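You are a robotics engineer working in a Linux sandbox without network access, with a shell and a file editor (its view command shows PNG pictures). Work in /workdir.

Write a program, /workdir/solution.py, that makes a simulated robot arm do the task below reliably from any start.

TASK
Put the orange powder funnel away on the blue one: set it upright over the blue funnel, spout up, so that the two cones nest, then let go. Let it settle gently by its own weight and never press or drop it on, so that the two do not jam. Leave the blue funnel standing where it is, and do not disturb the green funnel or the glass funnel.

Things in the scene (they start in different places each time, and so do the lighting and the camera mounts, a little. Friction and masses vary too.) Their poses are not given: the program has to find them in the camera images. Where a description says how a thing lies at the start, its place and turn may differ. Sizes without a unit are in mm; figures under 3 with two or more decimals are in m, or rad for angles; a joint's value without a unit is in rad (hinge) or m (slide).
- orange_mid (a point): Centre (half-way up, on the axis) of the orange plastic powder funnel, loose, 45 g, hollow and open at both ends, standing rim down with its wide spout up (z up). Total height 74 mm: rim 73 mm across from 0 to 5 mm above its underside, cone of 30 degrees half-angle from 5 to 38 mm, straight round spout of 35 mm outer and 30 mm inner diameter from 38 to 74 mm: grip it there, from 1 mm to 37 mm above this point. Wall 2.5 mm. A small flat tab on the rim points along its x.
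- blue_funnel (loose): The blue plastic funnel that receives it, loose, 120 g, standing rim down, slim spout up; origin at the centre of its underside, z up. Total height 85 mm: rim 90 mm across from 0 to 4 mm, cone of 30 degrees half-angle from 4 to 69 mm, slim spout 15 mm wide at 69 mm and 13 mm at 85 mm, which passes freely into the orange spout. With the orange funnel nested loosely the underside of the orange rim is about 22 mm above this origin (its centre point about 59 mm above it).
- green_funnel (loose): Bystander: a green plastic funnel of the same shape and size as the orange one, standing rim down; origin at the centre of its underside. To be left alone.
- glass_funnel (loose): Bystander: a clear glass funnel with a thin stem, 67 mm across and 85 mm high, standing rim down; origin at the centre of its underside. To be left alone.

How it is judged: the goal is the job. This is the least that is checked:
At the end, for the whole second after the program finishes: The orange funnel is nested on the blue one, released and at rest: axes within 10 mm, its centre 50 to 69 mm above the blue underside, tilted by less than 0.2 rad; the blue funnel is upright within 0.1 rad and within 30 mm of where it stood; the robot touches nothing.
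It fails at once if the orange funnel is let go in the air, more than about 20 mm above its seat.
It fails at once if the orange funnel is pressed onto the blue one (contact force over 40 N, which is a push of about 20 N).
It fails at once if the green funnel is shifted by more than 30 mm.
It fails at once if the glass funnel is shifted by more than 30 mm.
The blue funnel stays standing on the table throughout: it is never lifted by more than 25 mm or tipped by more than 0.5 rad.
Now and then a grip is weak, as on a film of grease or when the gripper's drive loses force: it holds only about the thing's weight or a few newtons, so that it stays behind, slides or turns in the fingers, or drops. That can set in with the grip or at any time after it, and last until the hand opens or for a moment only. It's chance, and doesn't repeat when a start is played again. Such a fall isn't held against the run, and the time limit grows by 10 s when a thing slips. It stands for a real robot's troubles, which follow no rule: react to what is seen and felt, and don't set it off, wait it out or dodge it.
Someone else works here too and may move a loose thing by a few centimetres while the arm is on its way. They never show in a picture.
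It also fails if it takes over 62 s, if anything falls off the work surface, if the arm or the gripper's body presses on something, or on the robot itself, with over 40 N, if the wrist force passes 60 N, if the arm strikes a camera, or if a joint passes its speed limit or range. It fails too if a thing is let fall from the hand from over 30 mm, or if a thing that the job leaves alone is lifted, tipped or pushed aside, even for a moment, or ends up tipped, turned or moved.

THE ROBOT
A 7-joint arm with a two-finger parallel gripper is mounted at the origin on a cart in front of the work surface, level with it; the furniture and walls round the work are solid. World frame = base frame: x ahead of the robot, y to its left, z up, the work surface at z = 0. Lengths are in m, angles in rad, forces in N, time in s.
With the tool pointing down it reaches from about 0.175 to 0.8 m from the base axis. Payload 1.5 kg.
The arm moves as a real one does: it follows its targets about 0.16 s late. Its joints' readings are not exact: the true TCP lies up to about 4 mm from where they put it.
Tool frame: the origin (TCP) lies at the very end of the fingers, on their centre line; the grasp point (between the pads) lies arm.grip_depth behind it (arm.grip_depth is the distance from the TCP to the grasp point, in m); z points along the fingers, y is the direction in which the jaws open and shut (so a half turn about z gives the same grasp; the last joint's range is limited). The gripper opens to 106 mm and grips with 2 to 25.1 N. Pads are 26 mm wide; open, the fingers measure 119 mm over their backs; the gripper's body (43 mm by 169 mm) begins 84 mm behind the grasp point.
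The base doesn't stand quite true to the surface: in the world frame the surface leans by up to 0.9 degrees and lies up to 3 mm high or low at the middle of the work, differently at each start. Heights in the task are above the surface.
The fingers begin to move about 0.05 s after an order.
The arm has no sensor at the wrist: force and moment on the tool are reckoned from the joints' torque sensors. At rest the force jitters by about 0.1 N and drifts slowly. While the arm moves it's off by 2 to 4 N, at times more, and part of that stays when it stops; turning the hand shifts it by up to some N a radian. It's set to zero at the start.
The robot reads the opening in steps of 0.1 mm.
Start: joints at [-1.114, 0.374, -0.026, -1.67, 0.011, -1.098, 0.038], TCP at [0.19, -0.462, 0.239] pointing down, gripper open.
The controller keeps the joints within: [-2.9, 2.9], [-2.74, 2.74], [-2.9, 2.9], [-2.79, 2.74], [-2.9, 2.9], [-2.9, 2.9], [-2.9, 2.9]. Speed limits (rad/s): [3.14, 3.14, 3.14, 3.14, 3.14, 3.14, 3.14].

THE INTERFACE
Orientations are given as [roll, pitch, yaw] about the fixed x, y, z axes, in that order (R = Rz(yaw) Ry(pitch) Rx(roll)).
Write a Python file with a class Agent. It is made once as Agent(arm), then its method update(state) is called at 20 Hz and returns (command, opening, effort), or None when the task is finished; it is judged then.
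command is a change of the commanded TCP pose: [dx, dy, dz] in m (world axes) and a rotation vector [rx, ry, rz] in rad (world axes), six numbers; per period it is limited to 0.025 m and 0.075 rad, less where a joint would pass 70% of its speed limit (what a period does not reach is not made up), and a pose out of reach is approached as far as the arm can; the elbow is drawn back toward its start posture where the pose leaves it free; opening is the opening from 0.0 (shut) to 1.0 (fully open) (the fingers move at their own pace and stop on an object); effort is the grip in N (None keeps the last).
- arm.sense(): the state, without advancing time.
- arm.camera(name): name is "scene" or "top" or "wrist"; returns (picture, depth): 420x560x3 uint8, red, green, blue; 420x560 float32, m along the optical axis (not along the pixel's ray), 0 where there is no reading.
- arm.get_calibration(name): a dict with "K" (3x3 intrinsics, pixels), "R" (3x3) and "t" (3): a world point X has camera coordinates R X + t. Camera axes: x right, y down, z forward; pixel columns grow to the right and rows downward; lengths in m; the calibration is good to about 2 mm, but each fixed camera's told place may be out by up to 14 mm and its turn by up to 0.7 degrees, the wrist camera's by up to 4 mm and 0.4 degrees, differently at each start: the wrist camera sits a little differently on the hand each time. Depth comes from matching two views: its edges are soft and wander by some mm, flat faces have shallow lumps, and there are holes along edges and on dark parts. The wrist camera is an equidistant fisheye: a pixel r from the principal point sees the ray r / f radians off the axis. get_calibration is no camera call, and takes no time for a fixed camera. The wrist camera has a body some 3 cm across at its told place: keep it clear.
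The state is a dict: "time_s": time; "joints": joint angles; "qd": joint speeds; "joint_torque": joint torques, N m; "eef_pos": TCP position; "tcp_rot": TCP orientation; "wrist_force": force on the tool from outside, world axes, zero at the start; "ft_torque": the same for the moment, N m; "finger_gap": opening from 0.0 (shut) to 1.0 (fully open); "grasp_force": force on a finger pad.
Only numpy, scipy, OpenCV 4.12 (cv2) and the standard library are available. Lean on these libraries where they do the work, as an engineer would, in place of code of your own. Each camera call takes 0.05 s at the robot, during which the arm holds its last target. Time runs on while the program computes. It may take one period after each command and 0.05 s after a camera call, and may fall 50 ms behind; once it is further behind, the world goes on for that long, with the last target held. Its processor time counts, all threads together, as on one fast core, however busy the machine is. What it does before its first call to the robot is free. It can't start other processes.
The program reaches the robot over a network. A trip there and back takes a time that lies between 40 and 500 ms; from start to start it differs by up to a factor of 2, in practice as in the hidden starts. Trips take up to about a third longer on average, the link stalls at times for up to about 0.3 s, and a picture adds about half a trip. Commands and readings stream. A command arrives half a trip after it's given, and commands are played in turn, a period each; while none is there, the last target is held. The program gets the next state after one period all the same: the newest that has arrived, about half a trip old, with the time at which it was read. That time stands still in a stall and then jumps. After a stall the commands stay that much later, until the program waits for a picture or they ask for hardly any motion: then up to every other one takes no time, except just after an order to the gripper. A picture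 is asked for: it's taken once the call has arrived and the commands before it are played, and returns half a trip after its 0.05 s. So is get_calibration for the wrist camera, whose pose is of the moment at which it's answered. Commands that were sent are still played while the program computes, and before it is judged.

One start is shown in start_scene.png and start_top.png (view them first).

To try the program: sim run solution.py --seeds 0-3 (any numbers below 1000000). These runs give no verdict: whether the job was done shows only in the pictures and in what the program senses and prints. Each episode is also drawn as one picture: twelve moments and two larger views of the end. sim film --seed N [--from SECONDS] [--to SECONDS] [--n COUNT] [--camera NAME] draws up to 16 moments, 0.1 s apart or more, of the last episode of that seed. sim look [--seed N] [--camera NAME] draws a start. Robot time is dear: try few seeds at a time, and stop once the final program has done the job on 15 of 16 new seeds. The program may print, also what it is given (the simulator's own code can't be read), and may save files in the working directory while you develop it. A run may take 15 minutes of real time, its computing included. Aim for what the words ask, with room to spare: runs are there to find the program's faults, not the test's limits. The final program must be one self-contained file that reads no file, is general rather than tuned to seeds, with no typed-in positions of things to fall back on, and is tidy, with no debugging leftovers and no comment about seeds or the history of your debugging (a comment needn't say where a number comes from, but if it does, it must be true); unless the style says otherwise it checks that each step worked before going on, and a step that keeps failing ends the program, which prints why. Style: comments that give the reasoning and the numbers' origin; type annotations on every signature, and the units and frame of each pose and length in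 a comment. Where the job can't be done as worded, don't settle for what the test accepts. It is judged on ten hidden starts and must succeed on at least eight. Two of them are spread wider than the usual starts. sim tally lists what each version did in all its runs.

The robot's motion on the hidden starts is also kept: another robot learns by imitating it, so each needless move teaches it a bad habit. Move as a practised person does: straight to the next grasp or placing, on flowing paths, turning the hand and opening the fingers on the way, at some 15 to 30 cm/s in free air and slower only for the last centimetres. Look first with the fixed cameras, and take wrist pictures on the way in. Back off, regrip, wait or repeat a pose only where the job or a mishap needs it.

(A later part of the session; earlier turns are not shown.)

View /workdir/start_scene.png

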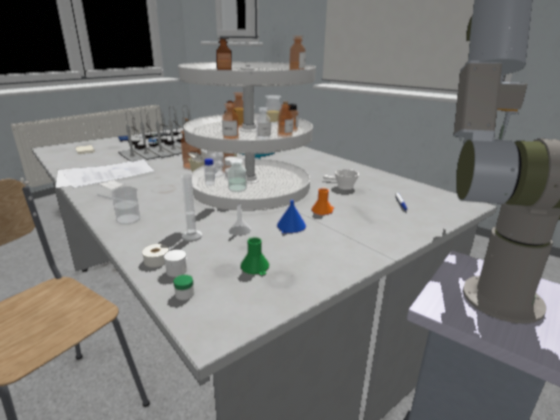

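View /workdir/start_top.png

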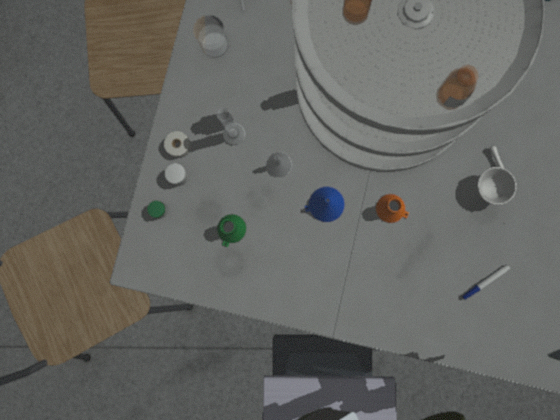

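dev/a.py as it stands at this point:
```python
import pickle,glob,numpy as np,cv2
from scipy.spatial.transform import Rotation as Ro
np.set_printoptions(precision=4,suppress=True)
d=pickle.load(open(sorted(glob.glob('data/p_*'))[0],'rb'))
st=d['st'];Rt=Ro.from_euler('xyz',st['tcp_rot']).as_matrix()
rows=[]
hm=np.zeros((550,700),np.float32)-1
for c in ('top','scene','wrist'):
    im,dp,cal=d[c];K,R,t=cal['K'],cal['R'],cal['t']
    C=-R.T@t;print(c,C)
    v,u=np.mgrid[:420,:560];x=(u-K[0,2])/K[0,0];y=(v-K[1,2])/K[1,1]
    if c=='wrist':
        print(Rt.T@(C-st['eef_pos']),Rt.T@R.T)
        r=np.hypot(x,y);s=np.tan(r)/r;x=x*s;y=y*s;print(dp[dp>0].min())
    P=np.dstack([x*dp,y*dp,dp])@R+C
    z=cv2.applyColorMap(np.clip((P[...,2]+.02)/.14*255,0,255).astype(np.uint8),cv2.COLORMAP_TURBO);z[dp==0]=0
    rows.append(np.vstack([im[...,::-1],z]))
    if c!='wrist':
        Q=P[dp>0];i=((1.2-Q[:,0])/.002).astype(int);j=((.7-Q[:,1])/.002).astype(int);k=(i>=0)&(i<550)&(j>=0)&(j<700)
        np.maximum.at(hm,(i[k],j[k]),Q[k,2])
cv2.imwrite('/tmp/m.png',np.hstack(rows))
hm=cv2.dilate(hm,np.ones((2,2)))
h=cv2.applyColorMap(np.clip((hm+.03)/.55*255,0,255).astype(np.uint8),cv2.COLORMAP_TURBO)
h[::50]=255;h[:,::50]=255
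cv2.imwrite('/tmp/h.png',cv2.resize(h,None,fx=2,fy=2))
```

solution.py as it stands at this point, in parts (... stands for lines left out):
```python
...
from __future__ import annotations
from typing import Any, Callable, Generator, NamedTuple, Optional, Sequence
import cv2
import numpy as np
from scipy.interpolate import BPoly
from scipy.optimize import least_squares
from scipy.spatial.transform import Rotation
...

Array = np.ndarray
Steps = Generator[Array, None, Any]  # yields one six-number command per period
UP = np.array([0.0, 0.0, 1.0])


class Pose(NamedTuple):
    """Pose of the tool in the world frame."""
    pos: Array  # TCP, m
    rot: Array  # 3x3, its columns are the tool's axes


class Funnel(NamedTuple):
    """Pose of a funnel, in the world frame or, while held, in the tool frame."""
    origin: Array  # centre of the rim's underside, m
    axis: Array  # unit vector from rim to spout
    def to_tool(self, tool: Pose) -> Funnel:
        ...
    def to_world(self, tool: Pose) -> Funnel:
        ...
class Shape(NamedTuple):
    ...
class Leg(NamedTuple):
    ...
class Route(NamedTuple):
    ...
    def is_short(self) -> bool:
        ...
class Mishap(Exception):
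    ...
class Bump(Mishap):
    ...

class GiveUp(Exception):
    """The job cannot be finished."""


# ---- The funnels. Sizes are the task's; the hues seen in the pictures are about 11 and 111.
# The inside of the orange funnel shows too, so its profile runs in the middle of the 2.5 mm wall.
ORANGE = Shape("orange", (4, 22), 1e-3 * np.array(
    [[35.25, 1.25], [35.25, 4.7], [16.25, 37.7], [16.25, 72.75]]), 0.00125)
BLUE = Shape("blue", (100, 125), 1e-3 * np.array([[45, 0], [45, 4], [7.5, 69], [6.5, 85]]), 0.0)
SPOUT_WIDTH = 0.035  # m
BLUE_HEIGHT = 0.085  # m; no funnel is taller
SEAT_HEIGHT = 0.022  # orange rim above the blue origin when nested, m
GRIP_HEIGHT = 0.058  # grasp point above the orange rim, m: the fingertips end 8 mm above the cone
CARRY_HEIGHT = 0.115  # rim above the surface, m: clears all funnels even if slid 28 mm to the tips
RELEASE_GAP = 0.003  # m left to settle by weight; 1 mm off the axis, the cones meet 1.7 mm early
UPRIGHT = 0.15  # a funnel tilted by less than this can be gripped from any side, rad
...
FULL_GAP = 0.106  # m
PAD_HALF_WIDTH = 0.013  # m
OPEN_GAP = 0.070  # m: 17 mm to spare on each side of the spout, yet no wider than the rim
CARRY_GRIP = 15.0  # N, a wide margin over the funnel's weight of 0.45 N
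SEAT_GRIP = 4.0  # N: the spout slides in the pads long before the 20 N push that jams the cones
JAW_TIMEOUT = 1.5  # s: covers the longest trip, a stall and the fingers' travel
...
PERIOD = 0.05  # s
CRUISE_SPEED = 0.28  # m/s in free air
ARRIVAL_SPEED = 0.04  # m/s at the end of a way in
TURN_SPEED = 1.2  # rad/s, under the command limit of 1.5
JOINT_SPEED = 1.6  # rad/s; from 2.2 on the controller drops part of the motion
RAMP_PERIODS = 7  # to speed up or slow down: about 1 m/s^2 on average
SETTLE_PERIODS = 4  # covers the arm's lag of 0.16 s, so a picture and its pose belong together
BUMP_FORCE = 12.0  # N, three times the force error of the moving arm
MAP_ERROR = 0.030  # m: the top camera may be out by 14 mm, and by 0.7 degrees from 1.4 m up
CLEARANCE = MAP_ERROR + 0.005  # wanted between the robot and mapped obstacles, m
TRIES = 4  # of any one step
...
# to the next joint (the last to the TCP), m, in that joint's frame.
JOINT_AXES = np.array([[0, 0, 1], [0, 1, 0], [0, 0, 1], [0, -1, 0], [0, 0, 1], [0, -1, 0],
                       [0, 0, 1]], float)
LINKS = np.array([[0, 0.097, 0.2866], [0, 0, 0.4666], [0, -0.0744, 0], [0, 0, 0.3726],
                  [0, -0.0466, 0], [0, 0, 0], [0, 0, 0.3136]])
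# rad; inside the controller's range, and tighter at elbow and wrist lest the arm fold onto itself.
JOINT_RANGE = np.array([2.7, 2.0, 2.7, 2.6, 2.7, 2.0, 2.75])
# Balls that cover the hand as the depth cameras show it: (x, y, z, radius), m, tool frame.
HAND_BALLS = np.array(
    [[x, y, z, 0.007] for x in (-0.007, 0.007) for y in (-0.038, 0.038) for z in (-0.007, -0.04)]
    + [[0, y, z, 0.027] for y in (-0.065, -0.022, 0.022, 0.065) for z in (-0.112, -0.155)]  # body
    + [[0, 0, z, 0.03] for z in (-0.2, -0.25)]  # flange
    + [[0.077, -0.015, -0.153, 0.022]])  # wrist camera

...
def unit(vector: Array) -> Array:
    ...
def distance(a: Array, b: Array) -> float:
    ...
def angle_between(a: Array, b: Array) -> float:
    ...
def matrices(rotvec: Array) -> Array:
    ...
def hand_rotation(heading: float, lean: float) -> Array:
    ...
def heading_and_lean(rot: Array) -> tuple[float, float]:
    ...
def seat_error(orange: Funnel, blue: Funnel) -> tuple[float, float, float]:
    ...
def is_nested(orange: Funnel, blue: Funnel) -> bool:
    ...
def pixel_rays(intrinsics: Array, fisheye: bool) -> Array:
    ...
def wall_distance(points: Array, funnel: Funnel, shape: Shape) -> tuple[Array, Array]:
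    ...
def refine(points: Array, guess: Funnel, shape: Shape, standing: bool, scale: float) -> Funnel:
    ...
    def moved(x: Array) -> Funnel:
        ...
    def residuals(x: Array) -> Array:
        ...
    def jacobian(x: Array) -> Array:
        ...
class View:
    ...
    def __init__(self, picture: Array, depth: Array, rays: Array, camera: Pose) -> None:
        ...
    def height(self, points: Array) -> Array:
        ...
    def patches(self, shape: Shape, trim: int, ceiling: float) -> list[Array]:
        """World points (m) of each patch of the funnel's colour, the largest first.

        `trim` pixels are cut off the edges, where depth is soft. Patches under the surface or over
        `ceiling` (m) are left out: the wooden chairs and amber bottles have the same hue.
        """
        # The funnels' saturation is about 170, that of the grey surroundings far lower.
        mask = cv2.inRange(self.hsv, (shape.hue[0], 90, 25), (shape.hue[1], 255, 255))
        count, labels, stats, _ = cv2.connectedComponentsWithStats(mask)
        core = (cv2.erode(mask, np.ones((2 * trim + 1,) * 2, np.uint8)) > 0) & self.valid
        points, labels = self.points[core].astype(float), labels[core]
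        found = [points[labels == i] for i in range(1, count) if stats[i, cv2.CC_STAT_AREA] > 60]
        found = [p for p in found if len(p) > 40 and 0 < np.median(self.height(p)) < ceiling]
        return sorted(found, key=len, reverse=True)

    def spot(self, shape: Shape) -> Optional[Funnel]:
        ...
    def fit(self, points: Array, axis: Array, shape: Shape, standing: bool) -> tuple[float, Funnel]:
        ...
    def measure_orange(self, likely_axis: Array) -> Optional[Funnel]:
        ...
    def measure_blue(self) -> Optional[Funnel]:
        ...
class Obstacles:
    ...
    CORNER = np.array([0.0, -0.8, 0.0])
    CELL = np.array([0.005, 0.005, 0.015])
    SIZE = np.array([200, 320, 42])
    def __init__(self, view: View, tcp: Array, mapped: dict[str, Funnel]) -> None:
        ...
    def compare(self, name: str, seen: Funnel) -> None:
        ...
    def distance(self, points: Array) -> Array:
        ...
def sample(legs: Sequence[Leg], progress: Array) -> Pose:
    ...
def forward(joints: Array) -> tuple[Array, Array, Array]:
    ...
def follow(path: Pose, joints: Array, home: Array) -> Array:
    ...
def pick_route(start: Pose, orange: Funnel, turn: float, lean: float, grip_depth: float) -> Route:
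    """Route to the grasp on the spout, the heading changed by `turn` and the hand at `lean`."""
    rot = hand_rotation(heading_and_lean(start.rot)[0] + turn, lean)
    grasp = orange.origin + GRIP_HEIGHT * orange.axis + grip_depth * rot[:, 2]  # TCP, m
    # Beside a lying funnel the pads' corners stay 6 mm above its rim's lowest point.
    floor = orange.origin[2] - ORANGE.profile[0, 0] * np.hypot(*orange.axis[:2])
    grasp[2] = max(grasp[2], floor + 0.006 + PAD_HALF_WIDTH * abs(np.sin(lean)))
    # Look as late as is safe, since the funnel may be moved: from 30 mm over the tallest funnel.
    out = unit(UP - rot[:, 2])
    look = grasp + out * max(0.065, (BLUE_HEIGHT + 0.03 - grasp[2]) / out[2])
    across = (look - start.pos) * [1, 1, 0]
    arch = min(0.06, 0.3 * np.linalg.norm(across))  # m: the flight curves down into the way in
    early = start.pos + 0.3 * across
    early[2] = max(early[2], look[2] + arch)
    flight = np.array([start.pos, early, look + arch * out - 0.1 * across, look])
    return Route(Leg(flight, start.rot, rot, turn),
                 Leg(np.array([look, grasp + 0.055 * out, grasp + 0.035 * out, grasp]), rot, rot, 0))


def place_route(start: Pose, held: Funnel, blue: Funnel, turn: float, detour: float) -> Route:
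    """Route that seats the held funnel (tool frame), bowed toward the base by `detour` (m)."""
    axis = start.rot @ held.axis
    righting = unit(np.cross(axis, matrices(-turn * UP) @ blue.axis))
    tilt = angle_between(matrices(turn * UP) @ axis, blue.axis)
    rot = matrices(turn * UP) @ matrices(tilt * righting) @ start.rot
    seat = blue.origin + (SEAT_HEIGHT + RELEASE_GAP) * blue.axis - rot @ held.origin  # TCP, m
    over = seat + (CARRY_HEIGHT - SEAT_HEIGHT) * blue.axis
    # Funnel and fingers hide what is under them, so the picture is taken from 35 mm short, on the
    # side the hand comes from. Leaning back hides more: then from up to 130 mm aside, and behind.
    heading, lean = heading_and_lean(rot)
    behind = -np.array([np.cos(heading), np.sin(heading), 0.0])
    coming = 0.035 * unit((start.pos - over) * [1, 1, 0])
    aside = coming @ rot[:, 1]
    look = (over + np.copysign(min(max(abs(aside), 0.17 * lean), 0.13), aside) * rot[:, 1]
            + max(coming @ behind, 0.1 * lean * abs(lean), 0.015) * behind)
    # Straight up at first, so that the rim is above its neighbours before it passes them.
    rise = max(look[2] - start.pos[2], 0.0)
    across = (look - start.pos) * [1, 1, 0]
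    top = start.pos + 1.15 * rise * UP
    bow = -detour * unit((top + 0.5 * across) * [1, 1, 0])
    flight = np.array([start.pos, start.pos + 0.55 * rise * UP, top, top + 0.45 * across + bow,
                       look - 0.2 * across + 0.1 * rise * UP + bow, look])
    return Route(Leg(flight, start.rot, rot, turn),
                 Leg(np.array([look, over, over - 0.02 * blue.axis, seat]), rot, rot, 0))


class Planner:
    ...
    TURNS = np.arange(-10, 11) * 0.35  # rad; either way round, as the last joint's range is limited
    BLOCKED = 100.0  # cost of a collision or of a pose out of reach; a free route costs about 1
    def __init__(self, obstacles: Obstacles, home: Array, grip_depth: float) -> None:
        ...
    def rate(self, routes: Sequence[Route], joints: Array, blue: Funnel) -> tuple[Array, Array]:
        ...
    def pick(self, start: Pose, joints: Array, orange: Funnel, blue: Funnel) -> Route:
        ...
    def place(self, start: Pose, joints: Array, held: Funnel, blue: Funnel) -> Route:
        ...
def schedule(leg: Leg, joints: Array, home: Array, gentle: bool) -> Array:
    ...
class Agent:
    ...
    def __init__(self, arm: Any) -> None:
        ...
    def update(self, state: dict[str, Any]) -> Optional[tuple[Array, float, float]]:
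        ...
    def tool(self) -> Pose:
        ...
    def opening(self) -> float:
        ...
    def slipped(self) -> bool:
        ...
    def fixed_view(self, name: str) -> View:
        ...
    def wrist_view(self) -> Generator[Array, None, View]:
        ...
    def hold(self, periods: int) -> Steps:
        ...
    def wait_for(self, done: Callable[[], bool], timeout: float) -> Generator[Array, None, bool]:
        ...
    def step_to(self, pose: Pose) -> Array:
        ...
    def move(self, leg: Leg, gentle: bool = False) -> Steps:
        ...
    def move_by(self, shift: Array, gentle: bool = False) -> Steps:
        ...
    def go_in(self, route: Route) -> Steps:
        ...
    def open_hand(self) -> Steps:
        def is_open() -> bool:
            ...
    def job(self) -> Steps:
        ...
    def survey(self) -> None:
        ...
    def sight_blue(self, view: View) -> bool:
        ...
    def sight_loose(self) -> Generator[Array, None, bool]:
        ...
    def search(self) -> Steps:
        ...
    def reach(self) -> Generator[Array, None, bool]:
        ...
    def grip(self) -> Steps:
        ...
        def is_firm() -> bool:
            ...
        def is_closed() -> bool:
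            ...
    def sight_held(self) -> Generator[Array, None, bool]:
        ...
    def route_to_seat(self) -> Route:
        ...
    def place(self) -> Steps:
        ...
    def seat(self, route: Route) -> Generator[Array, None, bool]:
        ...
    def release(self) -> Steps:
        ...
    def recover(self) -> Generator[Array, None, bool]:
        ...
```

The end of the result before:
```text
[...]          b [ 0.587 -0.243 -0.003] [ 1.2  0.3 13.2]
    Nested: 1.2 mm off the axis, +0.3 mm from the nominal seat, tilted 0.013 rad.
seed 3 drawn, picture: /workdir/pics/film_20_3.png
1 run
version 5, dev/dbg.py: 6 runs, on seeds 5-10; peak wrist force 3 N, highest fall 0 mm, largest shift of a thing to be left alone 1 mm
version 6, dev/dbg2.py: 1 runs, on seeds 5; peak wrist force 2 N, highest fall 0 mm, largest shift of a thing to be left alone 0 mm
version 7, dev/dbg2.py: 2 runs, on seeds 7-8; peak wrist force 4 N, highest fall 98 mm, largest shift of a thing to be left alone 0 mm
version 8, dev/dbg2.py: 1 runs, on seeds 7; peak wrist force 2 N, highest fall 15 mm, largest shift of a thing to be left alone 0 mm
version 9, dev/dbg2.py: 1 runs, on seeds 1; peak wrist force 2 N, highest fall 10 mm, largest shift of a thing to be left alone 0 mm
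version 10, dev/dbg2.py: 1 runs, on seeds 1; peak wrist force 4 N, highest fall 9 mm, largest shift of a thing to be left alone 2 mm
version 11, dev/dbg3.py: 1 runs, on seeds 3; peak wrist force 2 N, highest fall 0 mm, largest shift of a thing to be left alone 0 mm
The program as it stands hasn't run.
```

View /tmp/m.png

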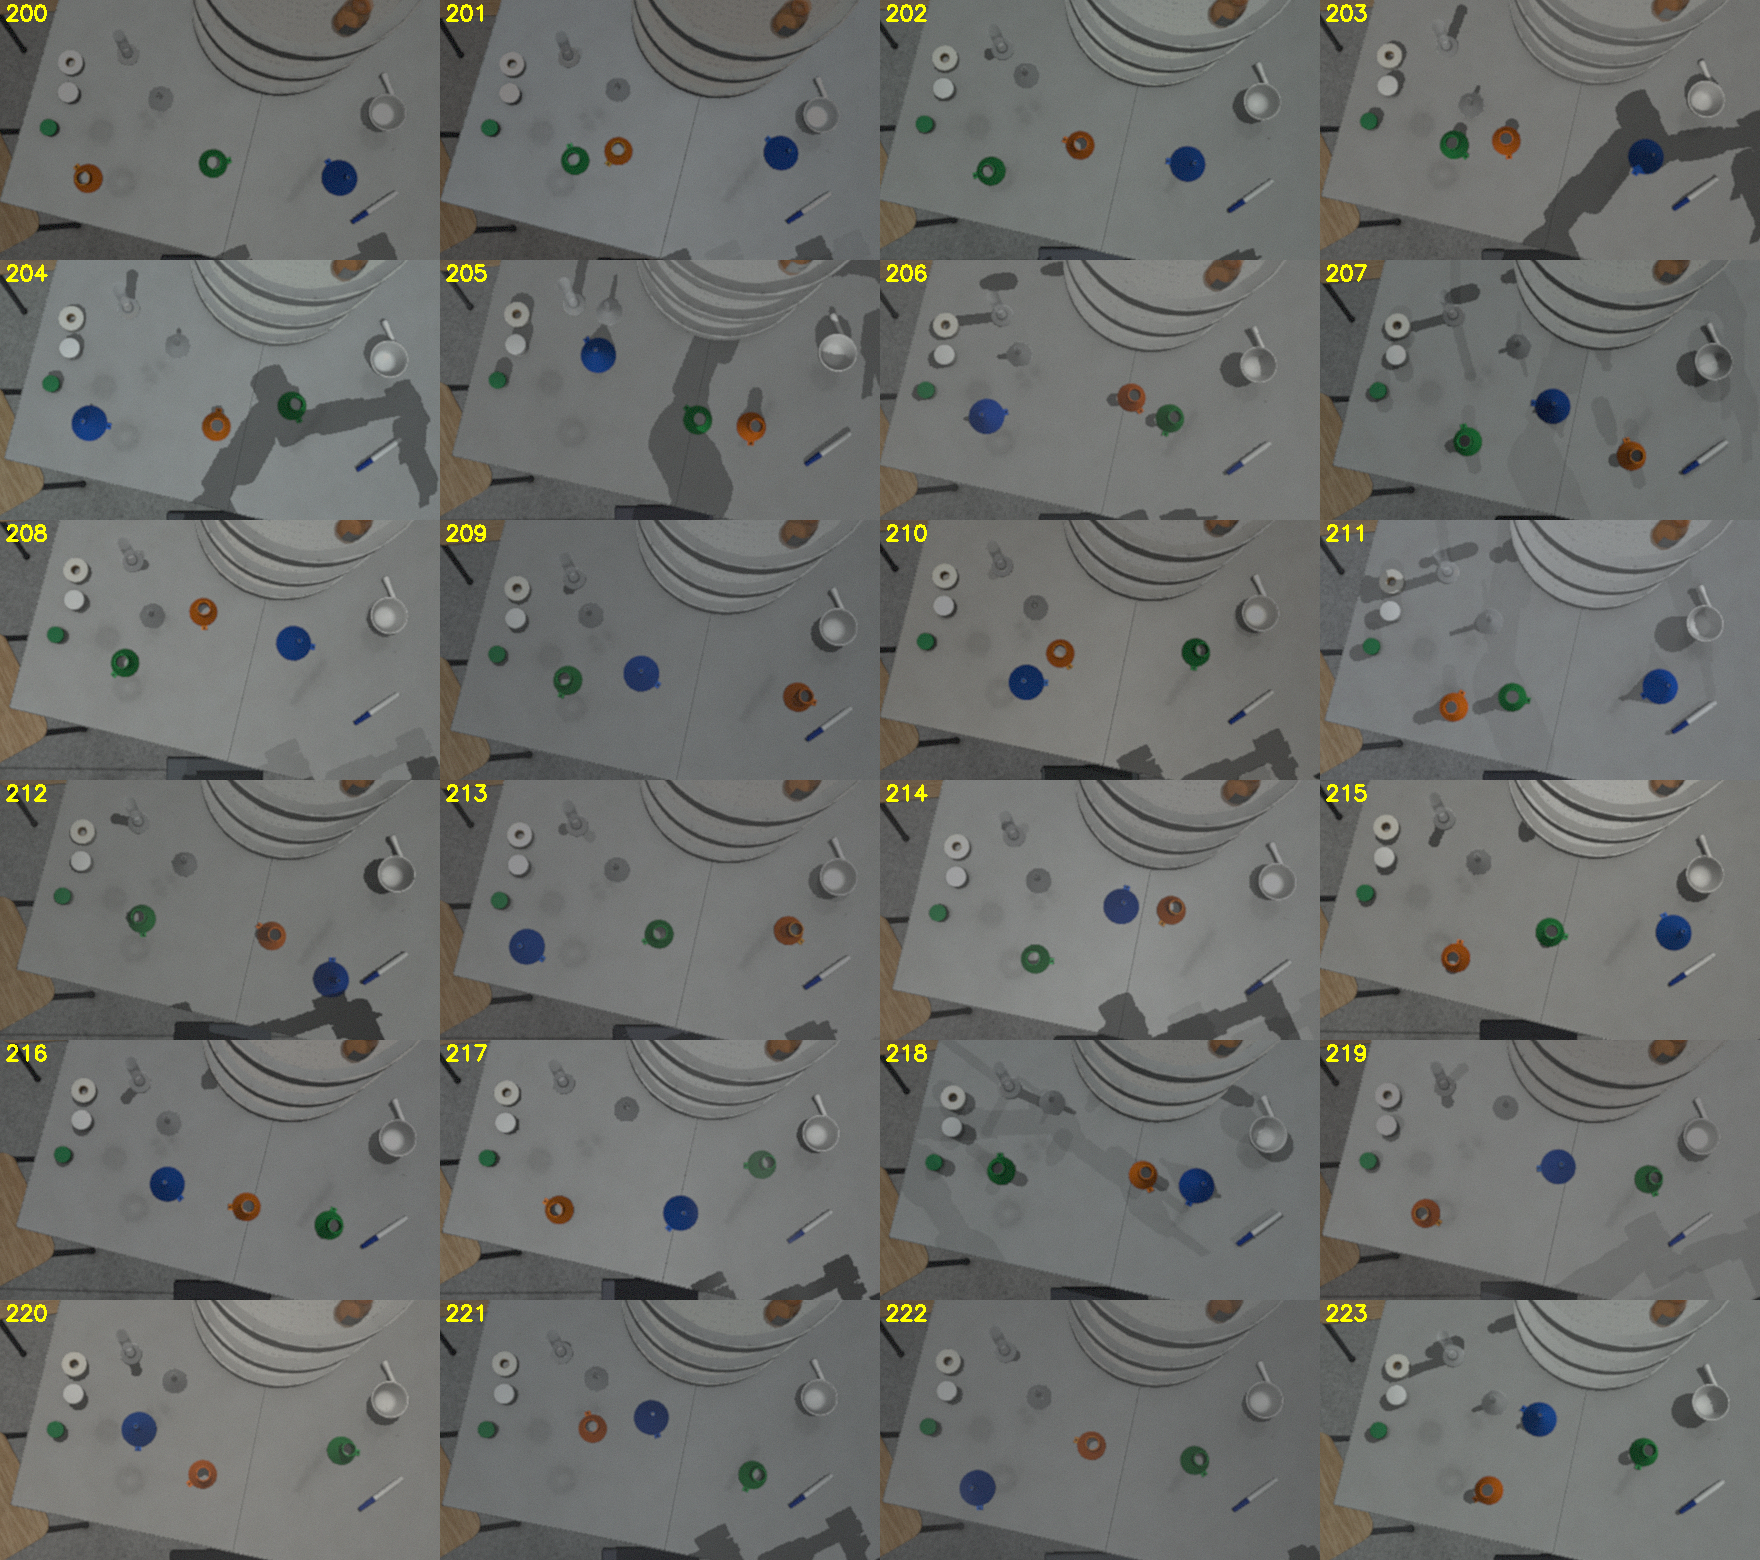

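```bash
cd /workdir; python3 -c "
import cv2,numpy as np
for i,f in enumerate(open('/tmp/l.txt')):
    h=cv2.cvtColor(cv2.imread(f.strip())[140:310,170:500],cv2.COLOR_BGR2HSV);o=[]
    for a,b in((0,30),(95,135)):
        m=cv2.erode(cv2.inRange(h,(a,55,20),(b,255,255)),np.ones((5,5)))>0
        o.append(np.percentile(h[m][:,:2],[3,50,97],axis=0).T.astype(int).ravel())
    print(200+i,int(np.percentile(h[...,1],90)),*o)"; awk 'length>100' solution.py; sed -n '/^class Obstacles/,/^# =.*Planning/p' solution.py
```

```text
200 13 [ 11  13  16 185 220 240] [107 110 114 159 202 234]
201 17 [ 12  14  16 187 221 240] [107 110 114 163 208 234]
202 15 [ 10  13  15 175 213 240] [107 109 112 161 199 237]
203 15 [ 11  13  14 193 221 244] [106 109 114 145 192 230]
204 17 [ 12  14  16 188 217 244] [107 109 111 177 203 238]
205 13 [ 10  13  15 179 218 243] [107 109 112 160 200 234]
206 11 [  7  10  12 119 149 178] [110 112 114 123 157 177]
207 16 [  9  13  16 161 212 240] [106 110 116 146 198 233]
208 11 [ 12  13  15 182 217 243] [107 109 111 176 201 238]
209 15 [  7  12  15 125 173 215] [109 111 114 139 160 185]
210 16 [ 11  13  15 187 219 242] [107 109 112 167 203 238]
211 15 [ 11  13  14 194 221 246] [107 109 112 172 204 239]
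212 13 [  7  11  13  90 138 177] [108 112 116 110 150 190]
213 11 [  8  11  14 109 158 183] [109 111 114 132 152 174]
214 10 [  7  10  12  91 141 162] [110 113 115 114 130 148]
215 14 [ 11  13  14 180 217 244] [106 109 112 163 197 236]
216 11 [ 11  13  15 180 218 244] [107 109 112 172 202 239]
217 10 [ 12  14  15 184 214 241] [107 110 113 152 191 235]
218 15 [ 11  14  15 175 217 241] [107 110 113 164 207 238]
219 11 [  7  10  13 131 164 190] [109 112 114 130 149 168]
220 14 [  8  10  12 117 159 178] [109 111 114 113 140 165]
221 14 [  8  10  12 133 153 172] [109 112 116 115 134 156]
222 12 [  8  10  12 129 149 168] [109 112 115 107 128 152]
223 14 [ 11  13  15 178 216 244] [106 109 112 157 198 234]
                 Leg(np.array([look, grasp + 0.055 * out, grasp + 0.035 * out, grasp]), rot, rot, 0))
                      if angle_between(-hand_rotation(heading + turn, lean)[:, 2], orange.axis) < 1.4]
        """Hold until `done`, or for `timeout` (s) on the readings' clock, which stops in a stall."""
        Both come from one picture, so errors of camera mount and joint readings cancel between them.
class Obstacles:
    """Distance to whatever stands on the surface, each thing taken as solid down to it."""

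    # A grid (m, world frame) over the arm's reach ahead of its base, up to above the wrist.
    CORNER = np.array([0.0, -0.8, 0.0])
    CELL = np.array([0.005, 0.005, 0.015])
    SIZE = np.array([200, 320, 42])

    def __init__(self, view: View, tcp: Array, mapped: dict[str, Funnel]) -> None:
        self.mapped = mapped  # the two funnels by name, as this view shows them
        self.shifts = {"none": np.zeros(3)}  # by how much the map may be out, m
        points = view.points[view.valid]
        points[:, 2] = view.height(points)
        points = points[points[:, 2] > 0.012]  # m, above the lumps in the depth
        # The arm is no obstacle to itself; it lies within 0.22 m of the line from base to TCP.
        line = tcp[:2]
        foot = np.clip(points[:, :2] @ line / (line @ line), 0, 1)[:, None] * line
        keep = (np.linalg.norm(points[:, :2] - foot, axis=1) > 0.22) | (points[:, 2] < 0.1)
        for funnel in mapped.values():
            keep &= np.linalg.norm((points - funnel.origin)[:, :2], axis=1) > 0.05  # m, rim + blur
        cells = np.rint((points[keep] - self.CORNER) / self.CELL).astype(int)
        cells = cells[((cells >= 0) & (cells < self.SIZE))[:, :2].all(axis=1)]
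        tops = np.full(self.SIZE[:2], -1)
        np.maximum.at(tops, (cells[:, 0], cells[:, 1]), cells[:, 2])
        # Squared level distance in each layer, then the nearest over the layers just beneath.
        level = np.stack([cv2.distanceTransform((tops < k).astype(np.uint8), cv2.DIST_L2, 5)
                          for k in range(self.SIZE[2])])
        level = np.minimum(level * float(self.CELL[0]), 1.0) ** 2
        self.squared = level.copy()  # m^2, indexed by z, x, y
        for k in range(1, 5):
            np.minimum(self.squared[k:], level[:-k] + float(k * self.CELL[2]) ** 2,
                       out=self.squared[k:])

    def compare(self, name: str, seen: Funnel) -> None:
        """Note where the wrist camera first finds a funnel.

        Either the funnel was moved or the map is out by that much; routes allow for both.
        """
        surprise = (seen.origin - self.mapped[name].origin) * [1, 1, 0]  # m
        self.shifts.setdefault(name, unit(surprise) * min(np.linalg.norm(surprise), MAP_ERROR))

    def distance(self, points: Array) -> Array:
        """Distance (m) of world points from obstacles and the robot's column, for each shift."""
        shifted = np.array([points - shift for shift in self.shifts.values()])
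        cells = np.rint((shifted - self.CORNER) / self.CELL).astype(int)
        x, y, z = np.moveaxis(np.clip(cells, 0, self.SIZE - 1), -1, 0)
        # Column and shoulder, taken as a cylinder of 0.12 m radius and 0.38 m height.
        column = np.maximum(np.hypot(points[..., 0], points[..., 1]) - 0.12, points[..., 2] - 0.38)
        return np.minimum(np.sqrt(self.squared[z, x, y]), column)


# ======================================== Planning ========================================
```

```bash
cd /workdir; python3 - <<'E'
s=open('solution.py').read()
def rep(a,b):
    global s
    assert s.count(a)==1,(s.count(a),a); s=s.replace(a,b)
rep("""        # The funnels' saturation is about 170, that of the grey surroundings far lower.
        mask = cv2.inRange(self.hsv, (shape.hue[0], 90, 25), (shape.hue[1], 255, 255))
""","""        # The funnels' saturation falls to about 90 under glare; the grey surface's is under 20.
        mask = cv2.inRange(self.hsv, (shape.hue[0], 65, 25), (shape.hue[1], 255, 255))
        mask[self.points[..., 2] < -0.05] = 0  # m; so that a chair cannot merge with a funnel
""")
rep('"orange", (4, 22)','"orange", (2, 22)')
rep("""    return Route(Leg(flight, start.rot, rot, turn),
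                 Leg(np.array([look, grasp + 0.055 * out, grasp + 0.035 * out, grasp]), rot, rot, 0))
""","""    # Any sideways correction is over before the fingertips pass the top of the spout.
    way_in = np.array([look, grasp + 0.055 * out, grasp + 0.035 * out, grasp])
    return Route(Leg(flight, start.rot, rot, turn), Leg(way_in, rot, rot, 0.0))
""")
rep("""    return Route(Leg(flight, start.rot, rot, turn),
                 Leg(np.array([look, over, over - 0.02 * blue.axis, seat]), rot, rot, 0))
""","""    # Level at first, so that the rim is round the blue spout before it sinks to its tip.
    way_in = np.array([look, over, over - 0.02 * blue.axis, seat])
    return Route(Leg(flight, start.rot, rot, turn), Leg(way_in, rot, rot, 0.0))
""")
rep("if angle_between(-hand_rotation(heading + turn, lean)[:, 2], orange.axis) < 1.4]","if -hand_rotation(heading + turn, lean)[:, 2] @ orange.axis > np.cos(1.4)]")
rep("Hold until `done`, or for `timeout` (s) on the readings' clock, which stops in a stall.","Hold until `done`, at most for `timeout` (s) by the time stamps of the readings.")
rep("Both come from one picture, so errors of camera mount and joint readings cancel between them.","Both come from one picture, so errors of the camera's mount and the joints mostly cancel.")
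rep("# Balls that cover the hand as the depth cameras show it: (x, y, z, radius), m, tool frame.","# Balls that stand for the hand, its open fingers first: (x, y, z, radius), m, tool frame.")
rep('"""Pose of the tool in the world frame."""\n    pos: Array  # TCP, m\n    rot: Array  # 3x3, its columns are the tool\'s axes','"""Pose of the tool or of a camera, in the world frame unless noted."""\n    pos: Array  # TCP or camera centre, m\n    rot: Array  # 3x3, its columns are the tool\'s or camera\'s axes')
open('solution.py','w').write(s)
E
sim run solution.py --seeds 200-207
```

```text
seed 200: ran (13.22 s, 0.13 s of it while the program computed)
  peaks (forces smoothed over 0.04 s; joint_speed as a share of its limit): {'wrist_N': 1.62, 'joint_speed': 0.2}
  printed:
    Nested: 1.1 mm off the axis, +1.3 mm from the nominal seat, tilted 0.012 rad.
seed 201: ran (13.22 s, 0.12 s of it while the program computed)
  peaks (forces smoothed over 0.04 s; joint_speed as a share of its limit): {'wrist_N': 1.56, 'joint_speed': 0.17}
  printed:
    Nested: 2.0 mm off the axis, +0.3 mm from the nominal seat, tilted 0.032 rad.
seed 202: ran (11.55 s, 0.13 s of it while the program computed)
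  peaks (forces smoothed over 0.04 s; joint_speed as a share of its limit): {'wrist_N': 1.51, 'joint_speed': 0.18}
  printed:
    Nested: 1.1 mm off the axis, +0.4 mm from the nominal seat, tilted 0.018 rad.
seed 203: ran (12.32 s, 0.14 s of it while the program computed)
  peaks (forces smoothed over 0.04 s; joint_speed as a share of its limit): {'wrist_N': 1.71, 'joint_speed': 0.17}; upsets: ['orange_funnel was moved 23 mm at 3.0 s']
  printed:
    Nested: 1.7 mm off the axis, +0.2 mm from the nominal seat, tilted 0.025 rad.
seed 204: ran (11.56 s, 0.05 s of it while the program computed)
  peaks (forces smoothed over 0.04 s; joint_speed as a share of its limit): {'wrist_N': 1.49, 'joint_speed': 0.2}
  printed:
    Nested: 2.4 mm off the axis, +1.4 mm from the nominal seat, tilted 0.025 rad.
seed 205: ran (11.33 s, 0.16 s of it while the program computed)
  peaks (forces smoothed over 0.04 s; joint_speed as a share of its limit): {'wrist_N': 1.78, 'joint_speed': 0.18}; upsets: ['orange_funnel was moved 21 mm at 1.8 s']
  printed:
    Nested: 0.9 mm off the axis, +0.9 mm from the nominal seat, tilted 0.014 rad.
seed 206: ran (12.14 s, 0.05 s of it while the program computed)
  peaks (forces smoothed over 0.04 s; joint_speed as a share of its limit): {'wrist_N': 1.63, 'joint_speed': 0.23}; upsets: ['orange_funnel was moved 22 mm at 2.6 s']
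  printed:
    Nested: 0.7 mm off the axis, +0.3 mm from the nominal seat, tilted 0.008 rad.
seed 207: ran (10.93 s, 0.14 s of it while the program computed)
  peaks (forces smoothed over 0.04 s; joint_speed as a share of its limit): {'wrist_N': 1.53, 'joint_speed': 0.21}; upsets: ['orange_funnel was moved 16 mm at 1.6 s']
  printed:
    Nested: 1.3 mm off the axis, +1.4 mm from the nominal seat, tilted 0.020 rad.
seed 200 drawn, picture: /workdir/pics/film_28_200.png
seed 201 drawn, picture: /workdir/pics/film_28_201.png
seed 202 drawn, picture: /workdir/pics/film_28_202.png
seed 203 drawn, picture: /workdir/pics/film_28_203.png
seed 204 drawn, picture: /workdir/pics/film_28_204.png
seed 205 drawn, picture: /workdir/pics/film_28_205.png
seed 206 drawn, picture: /workdir/pics/film_28_206.png
seed 207 drawn, picture: /workdir/pics/film_28_207.png
8 run
```

```bash
cd /workdir; sim run solution.py --seeds 208-215 | grep -v drawn; sim tally; python3 -c "
import cv2,numpy as np,glob
im=[cv2.putText(cv2.resize(cv2.imread(glob.glob(f'pics/film_*_{s}.png')[0])[675:],(660,248),interpolation=cv2.INTER_AREA),str(s),(5,40),0,.7,(0,255,255),2) for s in range(200,216)]
im+=[im[0]*0]*2
cv2.imwrite('/tmp/m.png',np.vstack([np.hstack(im[i:i+3]) for i in range(0,18,3)]))"
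```

View /tmp/m.png

```text
seed 208: ran (11.62 s, 0.12 s of it while the program computed)
  peaks (forces smoothed over 0.04 s; joint_speed as a share of its limit): {'wrist_N': 1.58, 'joint_speed': 0.16}
  printed:
    Nested: 0.4 mm off the axis, +1.2 mm from the nominal seat, tilted 0.011 rad.
seed 209: ran (11.98 s, 0.13 s of it while the program computed)
  peaks (forces smoothed over 0.04 s; joint_speed as a share of its limit): {'wrist_N': 1.44, 'joint_speed': 0.17}
  printed:
    Nested: 0.4 mm off the axis, +0.8 mm from the nominal seat, tilted 0.012 rad.
seed 210: ran (12.14 s, 0.15 s of it while the program computed)
  peaks (forces smoothed over 0.04 s; joint_speed as a share of its limit): {'wrist_N': 1.51, 'joint_speed': 0.18}; upsets: ['orange_funnel was moved 23 mm at 3.1 s']
  printed:
    Nested: 0.6 mm off the axis, +0.4 mm from the nominal seat, tilted 0.019 rad.
seed 211: ran (14.09 s, 0.12 s of it while the program computed)
  peaks (forces smoothed over 0.04 s; joint_speed as a share of its limit): {'wrist_N': 2.4, 'joint_speed': 0.19}; upsets: ['orange_funnel was moved 22 mm at 3.5 s']
  printed:
    Nested: 1.7 mm off the axis, +0.6 mm from the nominal seat, tilted 0.019 rad.
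seed 212: ran (11.16 s, 0.06 s of it while the program computed)
  peaks (forces smoothed over 0.04 s; joint_speed as a share of its limit): {'wrist_N': 1.63, 'joint_speed': 0.19}
  printed:
    Nested: 1.1 mm off the axis, +0.4 mm from the nominal seat, tilted 0.022 rad.
seed 213: ran (11.63 s, 0.13 s of it while the program computed)
  peaks (forces smoothed over 0.04 s; joint_speed as a share of its limit): {'wrist_N': 1.54, 'joint_speed': 0.17}
  printed:
    Nested: 0.3 mm off the axis, +1.0 mm from the nominal seat, tilted 0.010 rad.
seed 214: ran (11.27 s, 0.12 s of it while the program computed)
  peaks (forces smoothed over 0.04 s; joint_speed as a share of its limit): {'wrist_N': 2.78, 'joint_speed': 0.33}; upsets: ['orange_funnel was moved 24 mm at 2.2 s']
  printed:
    Nested: 0.0 mm off the axis, +0.9 mm from the nominal seat, tilted 0.003 rad.
seed 215: ran (12.56 s, 0.1 s of it while the program computed)
  peaks (forces smoothed over 0.04 s; joint_speed as a share of its limit): {'wrist_N': 1.4, 'joint_speed': 0.19}; upsets: ['orange_funnel was moved 25 mm at 2.7 s']
  printed:
    Nested: 1.3 mm off the axis, +1.1 mm from the nominal seat, tilted 0.017 rad.
8 run
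version 1, dev/probe.py: 1 runs, on seeds 3; peak wrist force 1 N, highest fall 0 mm, largest shift of a thing to be left alone 0 mm
version 2, dev/probe2.py: 1 runs, on seeds 7; peak wrist force 63 N, highest fall 0 mm, largest shift of a thing to be left alone 0 mm
version 3, dev/probe2.py: 1 runs, on seeds 7; peak wrist force 2 N, highest fall 0 mm, largest shift of a thing to be left alone 4 mm
version 4, dev/dbg.py: 4 runs, on seeds 1-4; peak wrist force 6 N, highest fall 0 mm, largest shift of a thing to be left alone 2 mm
version 5, dev/dbg.py: 6 runs, on seeds 5-10; peak wrist force 3 N, highest fall 0 mm, largest shift of a thing to be left alone 1 mm
version 6, dev/dbg2.py: 1 runs, on seeds 5; peak wrist force 2 N, highest fall 0 mm, largest shift of a thing to be left alone 0 mm
version 7, dev/dbg2.py: 2 runs, on seeds 7-8; peak wrist force 4 N, highest fall 98 mm, largest shift of a thing to be left alone 0 mm
version 8, dev/dbg2.py: 1 runs, on seeds 7; peak wrist force 2 N, highest fall 15 mm, largest shift of a thing to be left alone 0 mm
version 9, dev/dbg2.py: 1 runs, on seeds 1; peak wrist force 2 N, highest fall 10 mm, largest shift of a thing to be left alone 0 mm
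version 10, dev/dbg2.py: 1 runs, on seeds 1; peak wrist force 4 N, highest fall 9 mm, largest shift of a thing to be left alone 2 mm
version 11, dev/dbg3.py: 1 runs, on seeds 3; peak wrist force 2 N, highest fall 0 mm, largest shift of a thing to be left alone 0 mm
version 12, solution.py as it stands: 16 runs, on seeds 200-215; peak wrist force 3 N, highest fall 0 mm, largest shift of a thing to be left alone 2 mm
```

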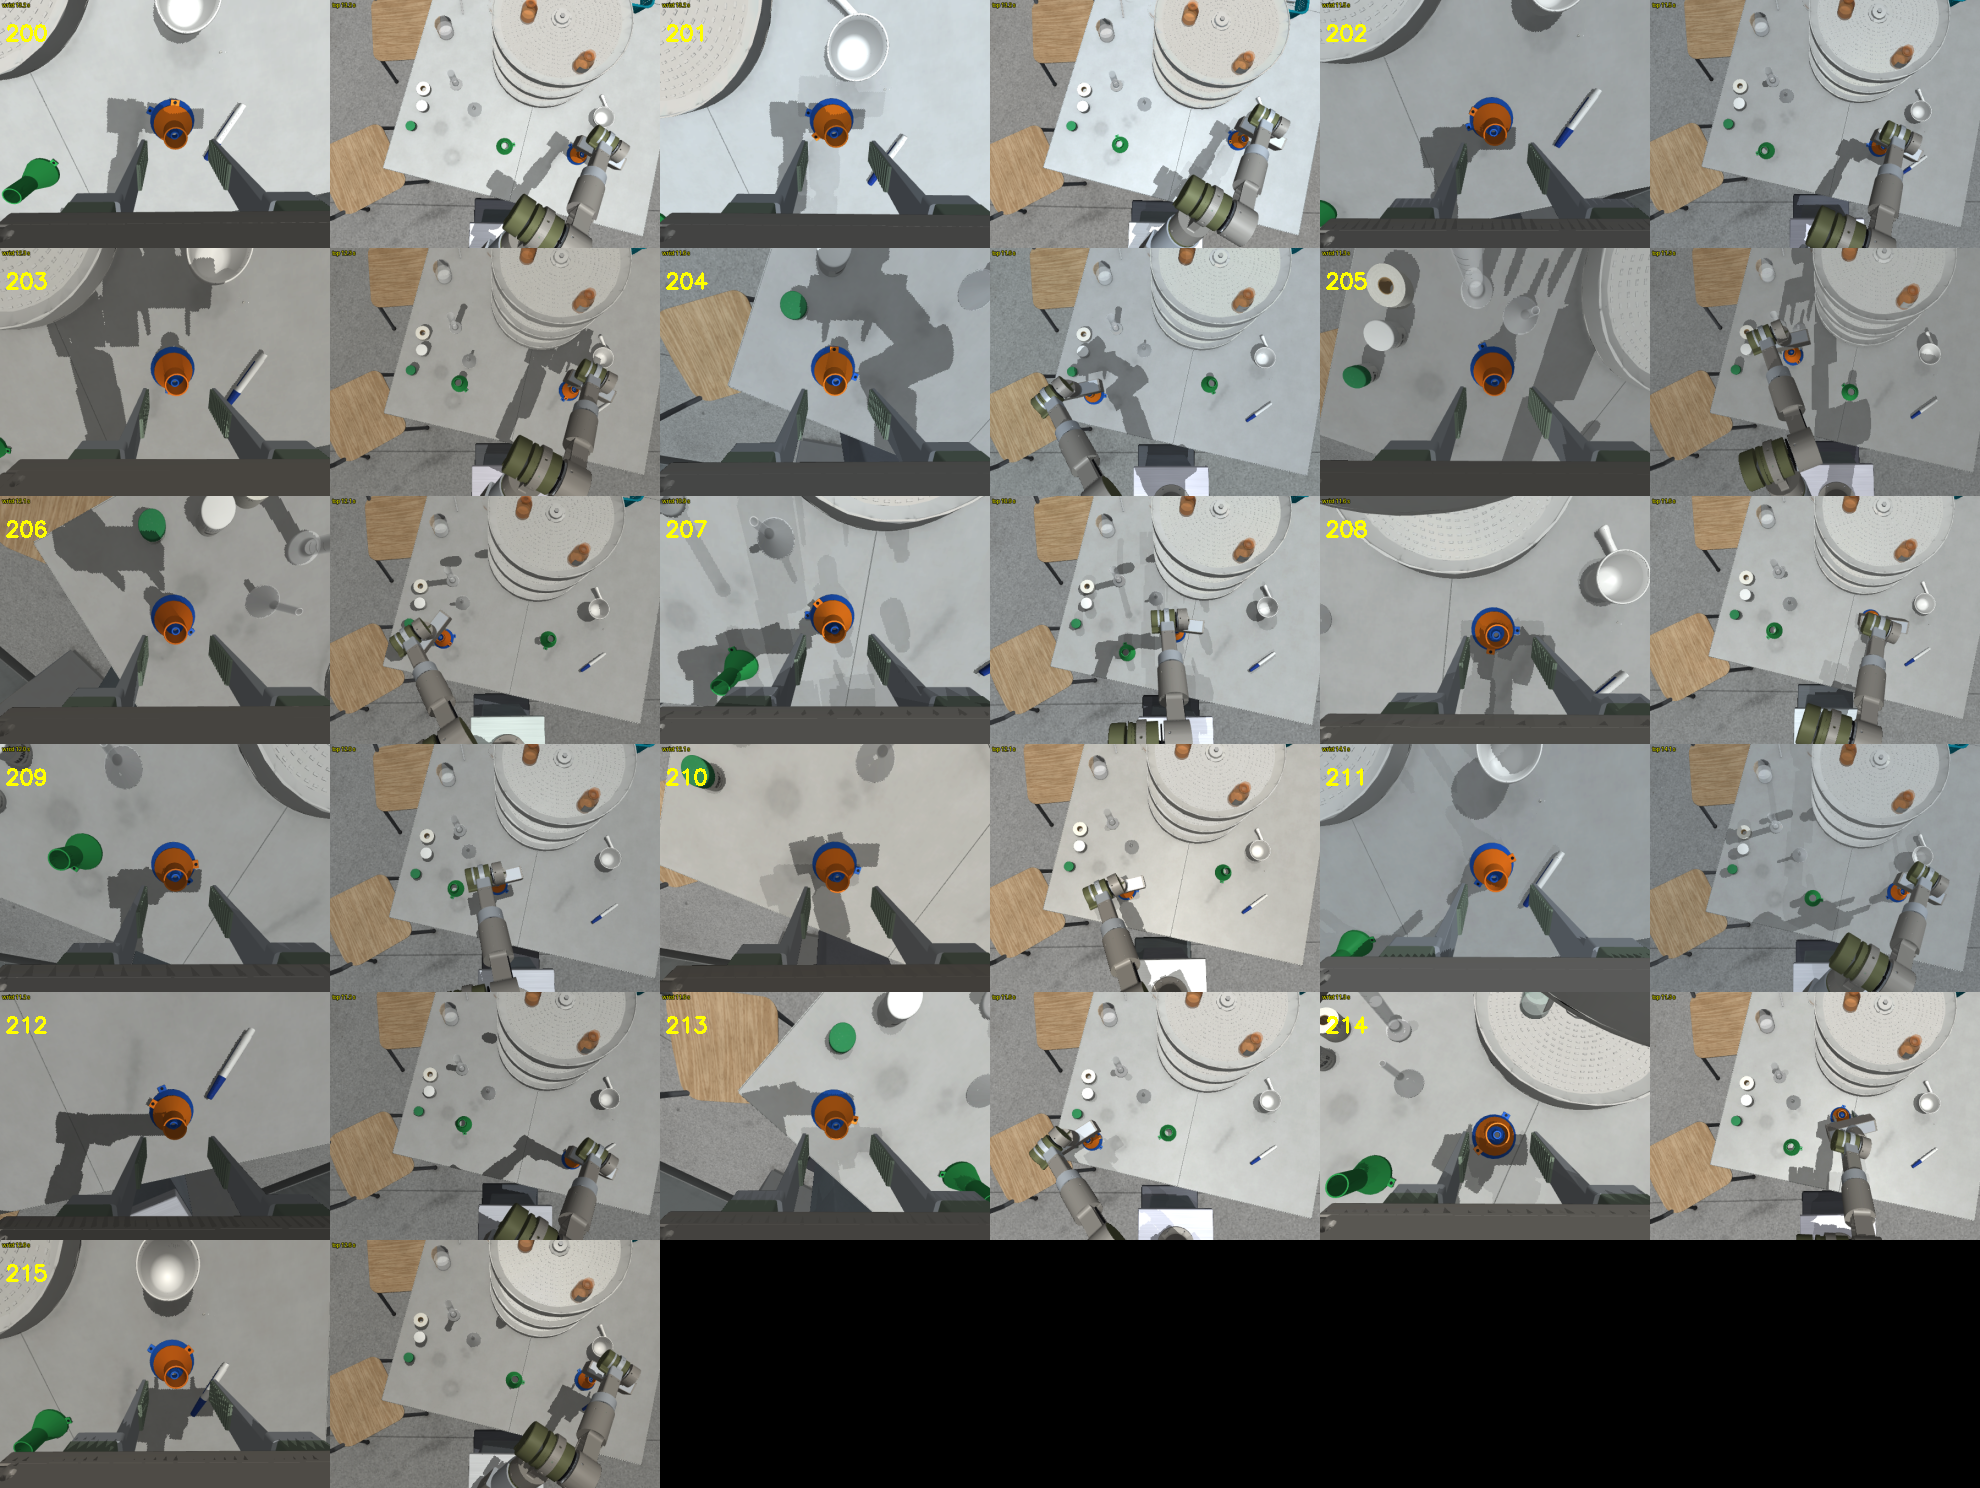

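```bash
cd /workdir; sim tally | tail -1; grep -nEi "seed|debug|pickle|[^_]open\(" solution.py; python3 -c "
import ast
t=ast.parse(open('solution.py').read())
print('unannotated:',[f.name for f in ast.walk(t) if isinstance(f,ast.FunctionDef) and (f.returns is None or any(a.annotation is None and a.arg!='self' for a in f.args.args))])"
```

```text
version 12, solution.py as it stands: 16 runs, on seeds 200-215; peak wrist force 3 N, highest fall 0 mm, largest shift of a thing to be left alone 2 mm
unannotated: []
```

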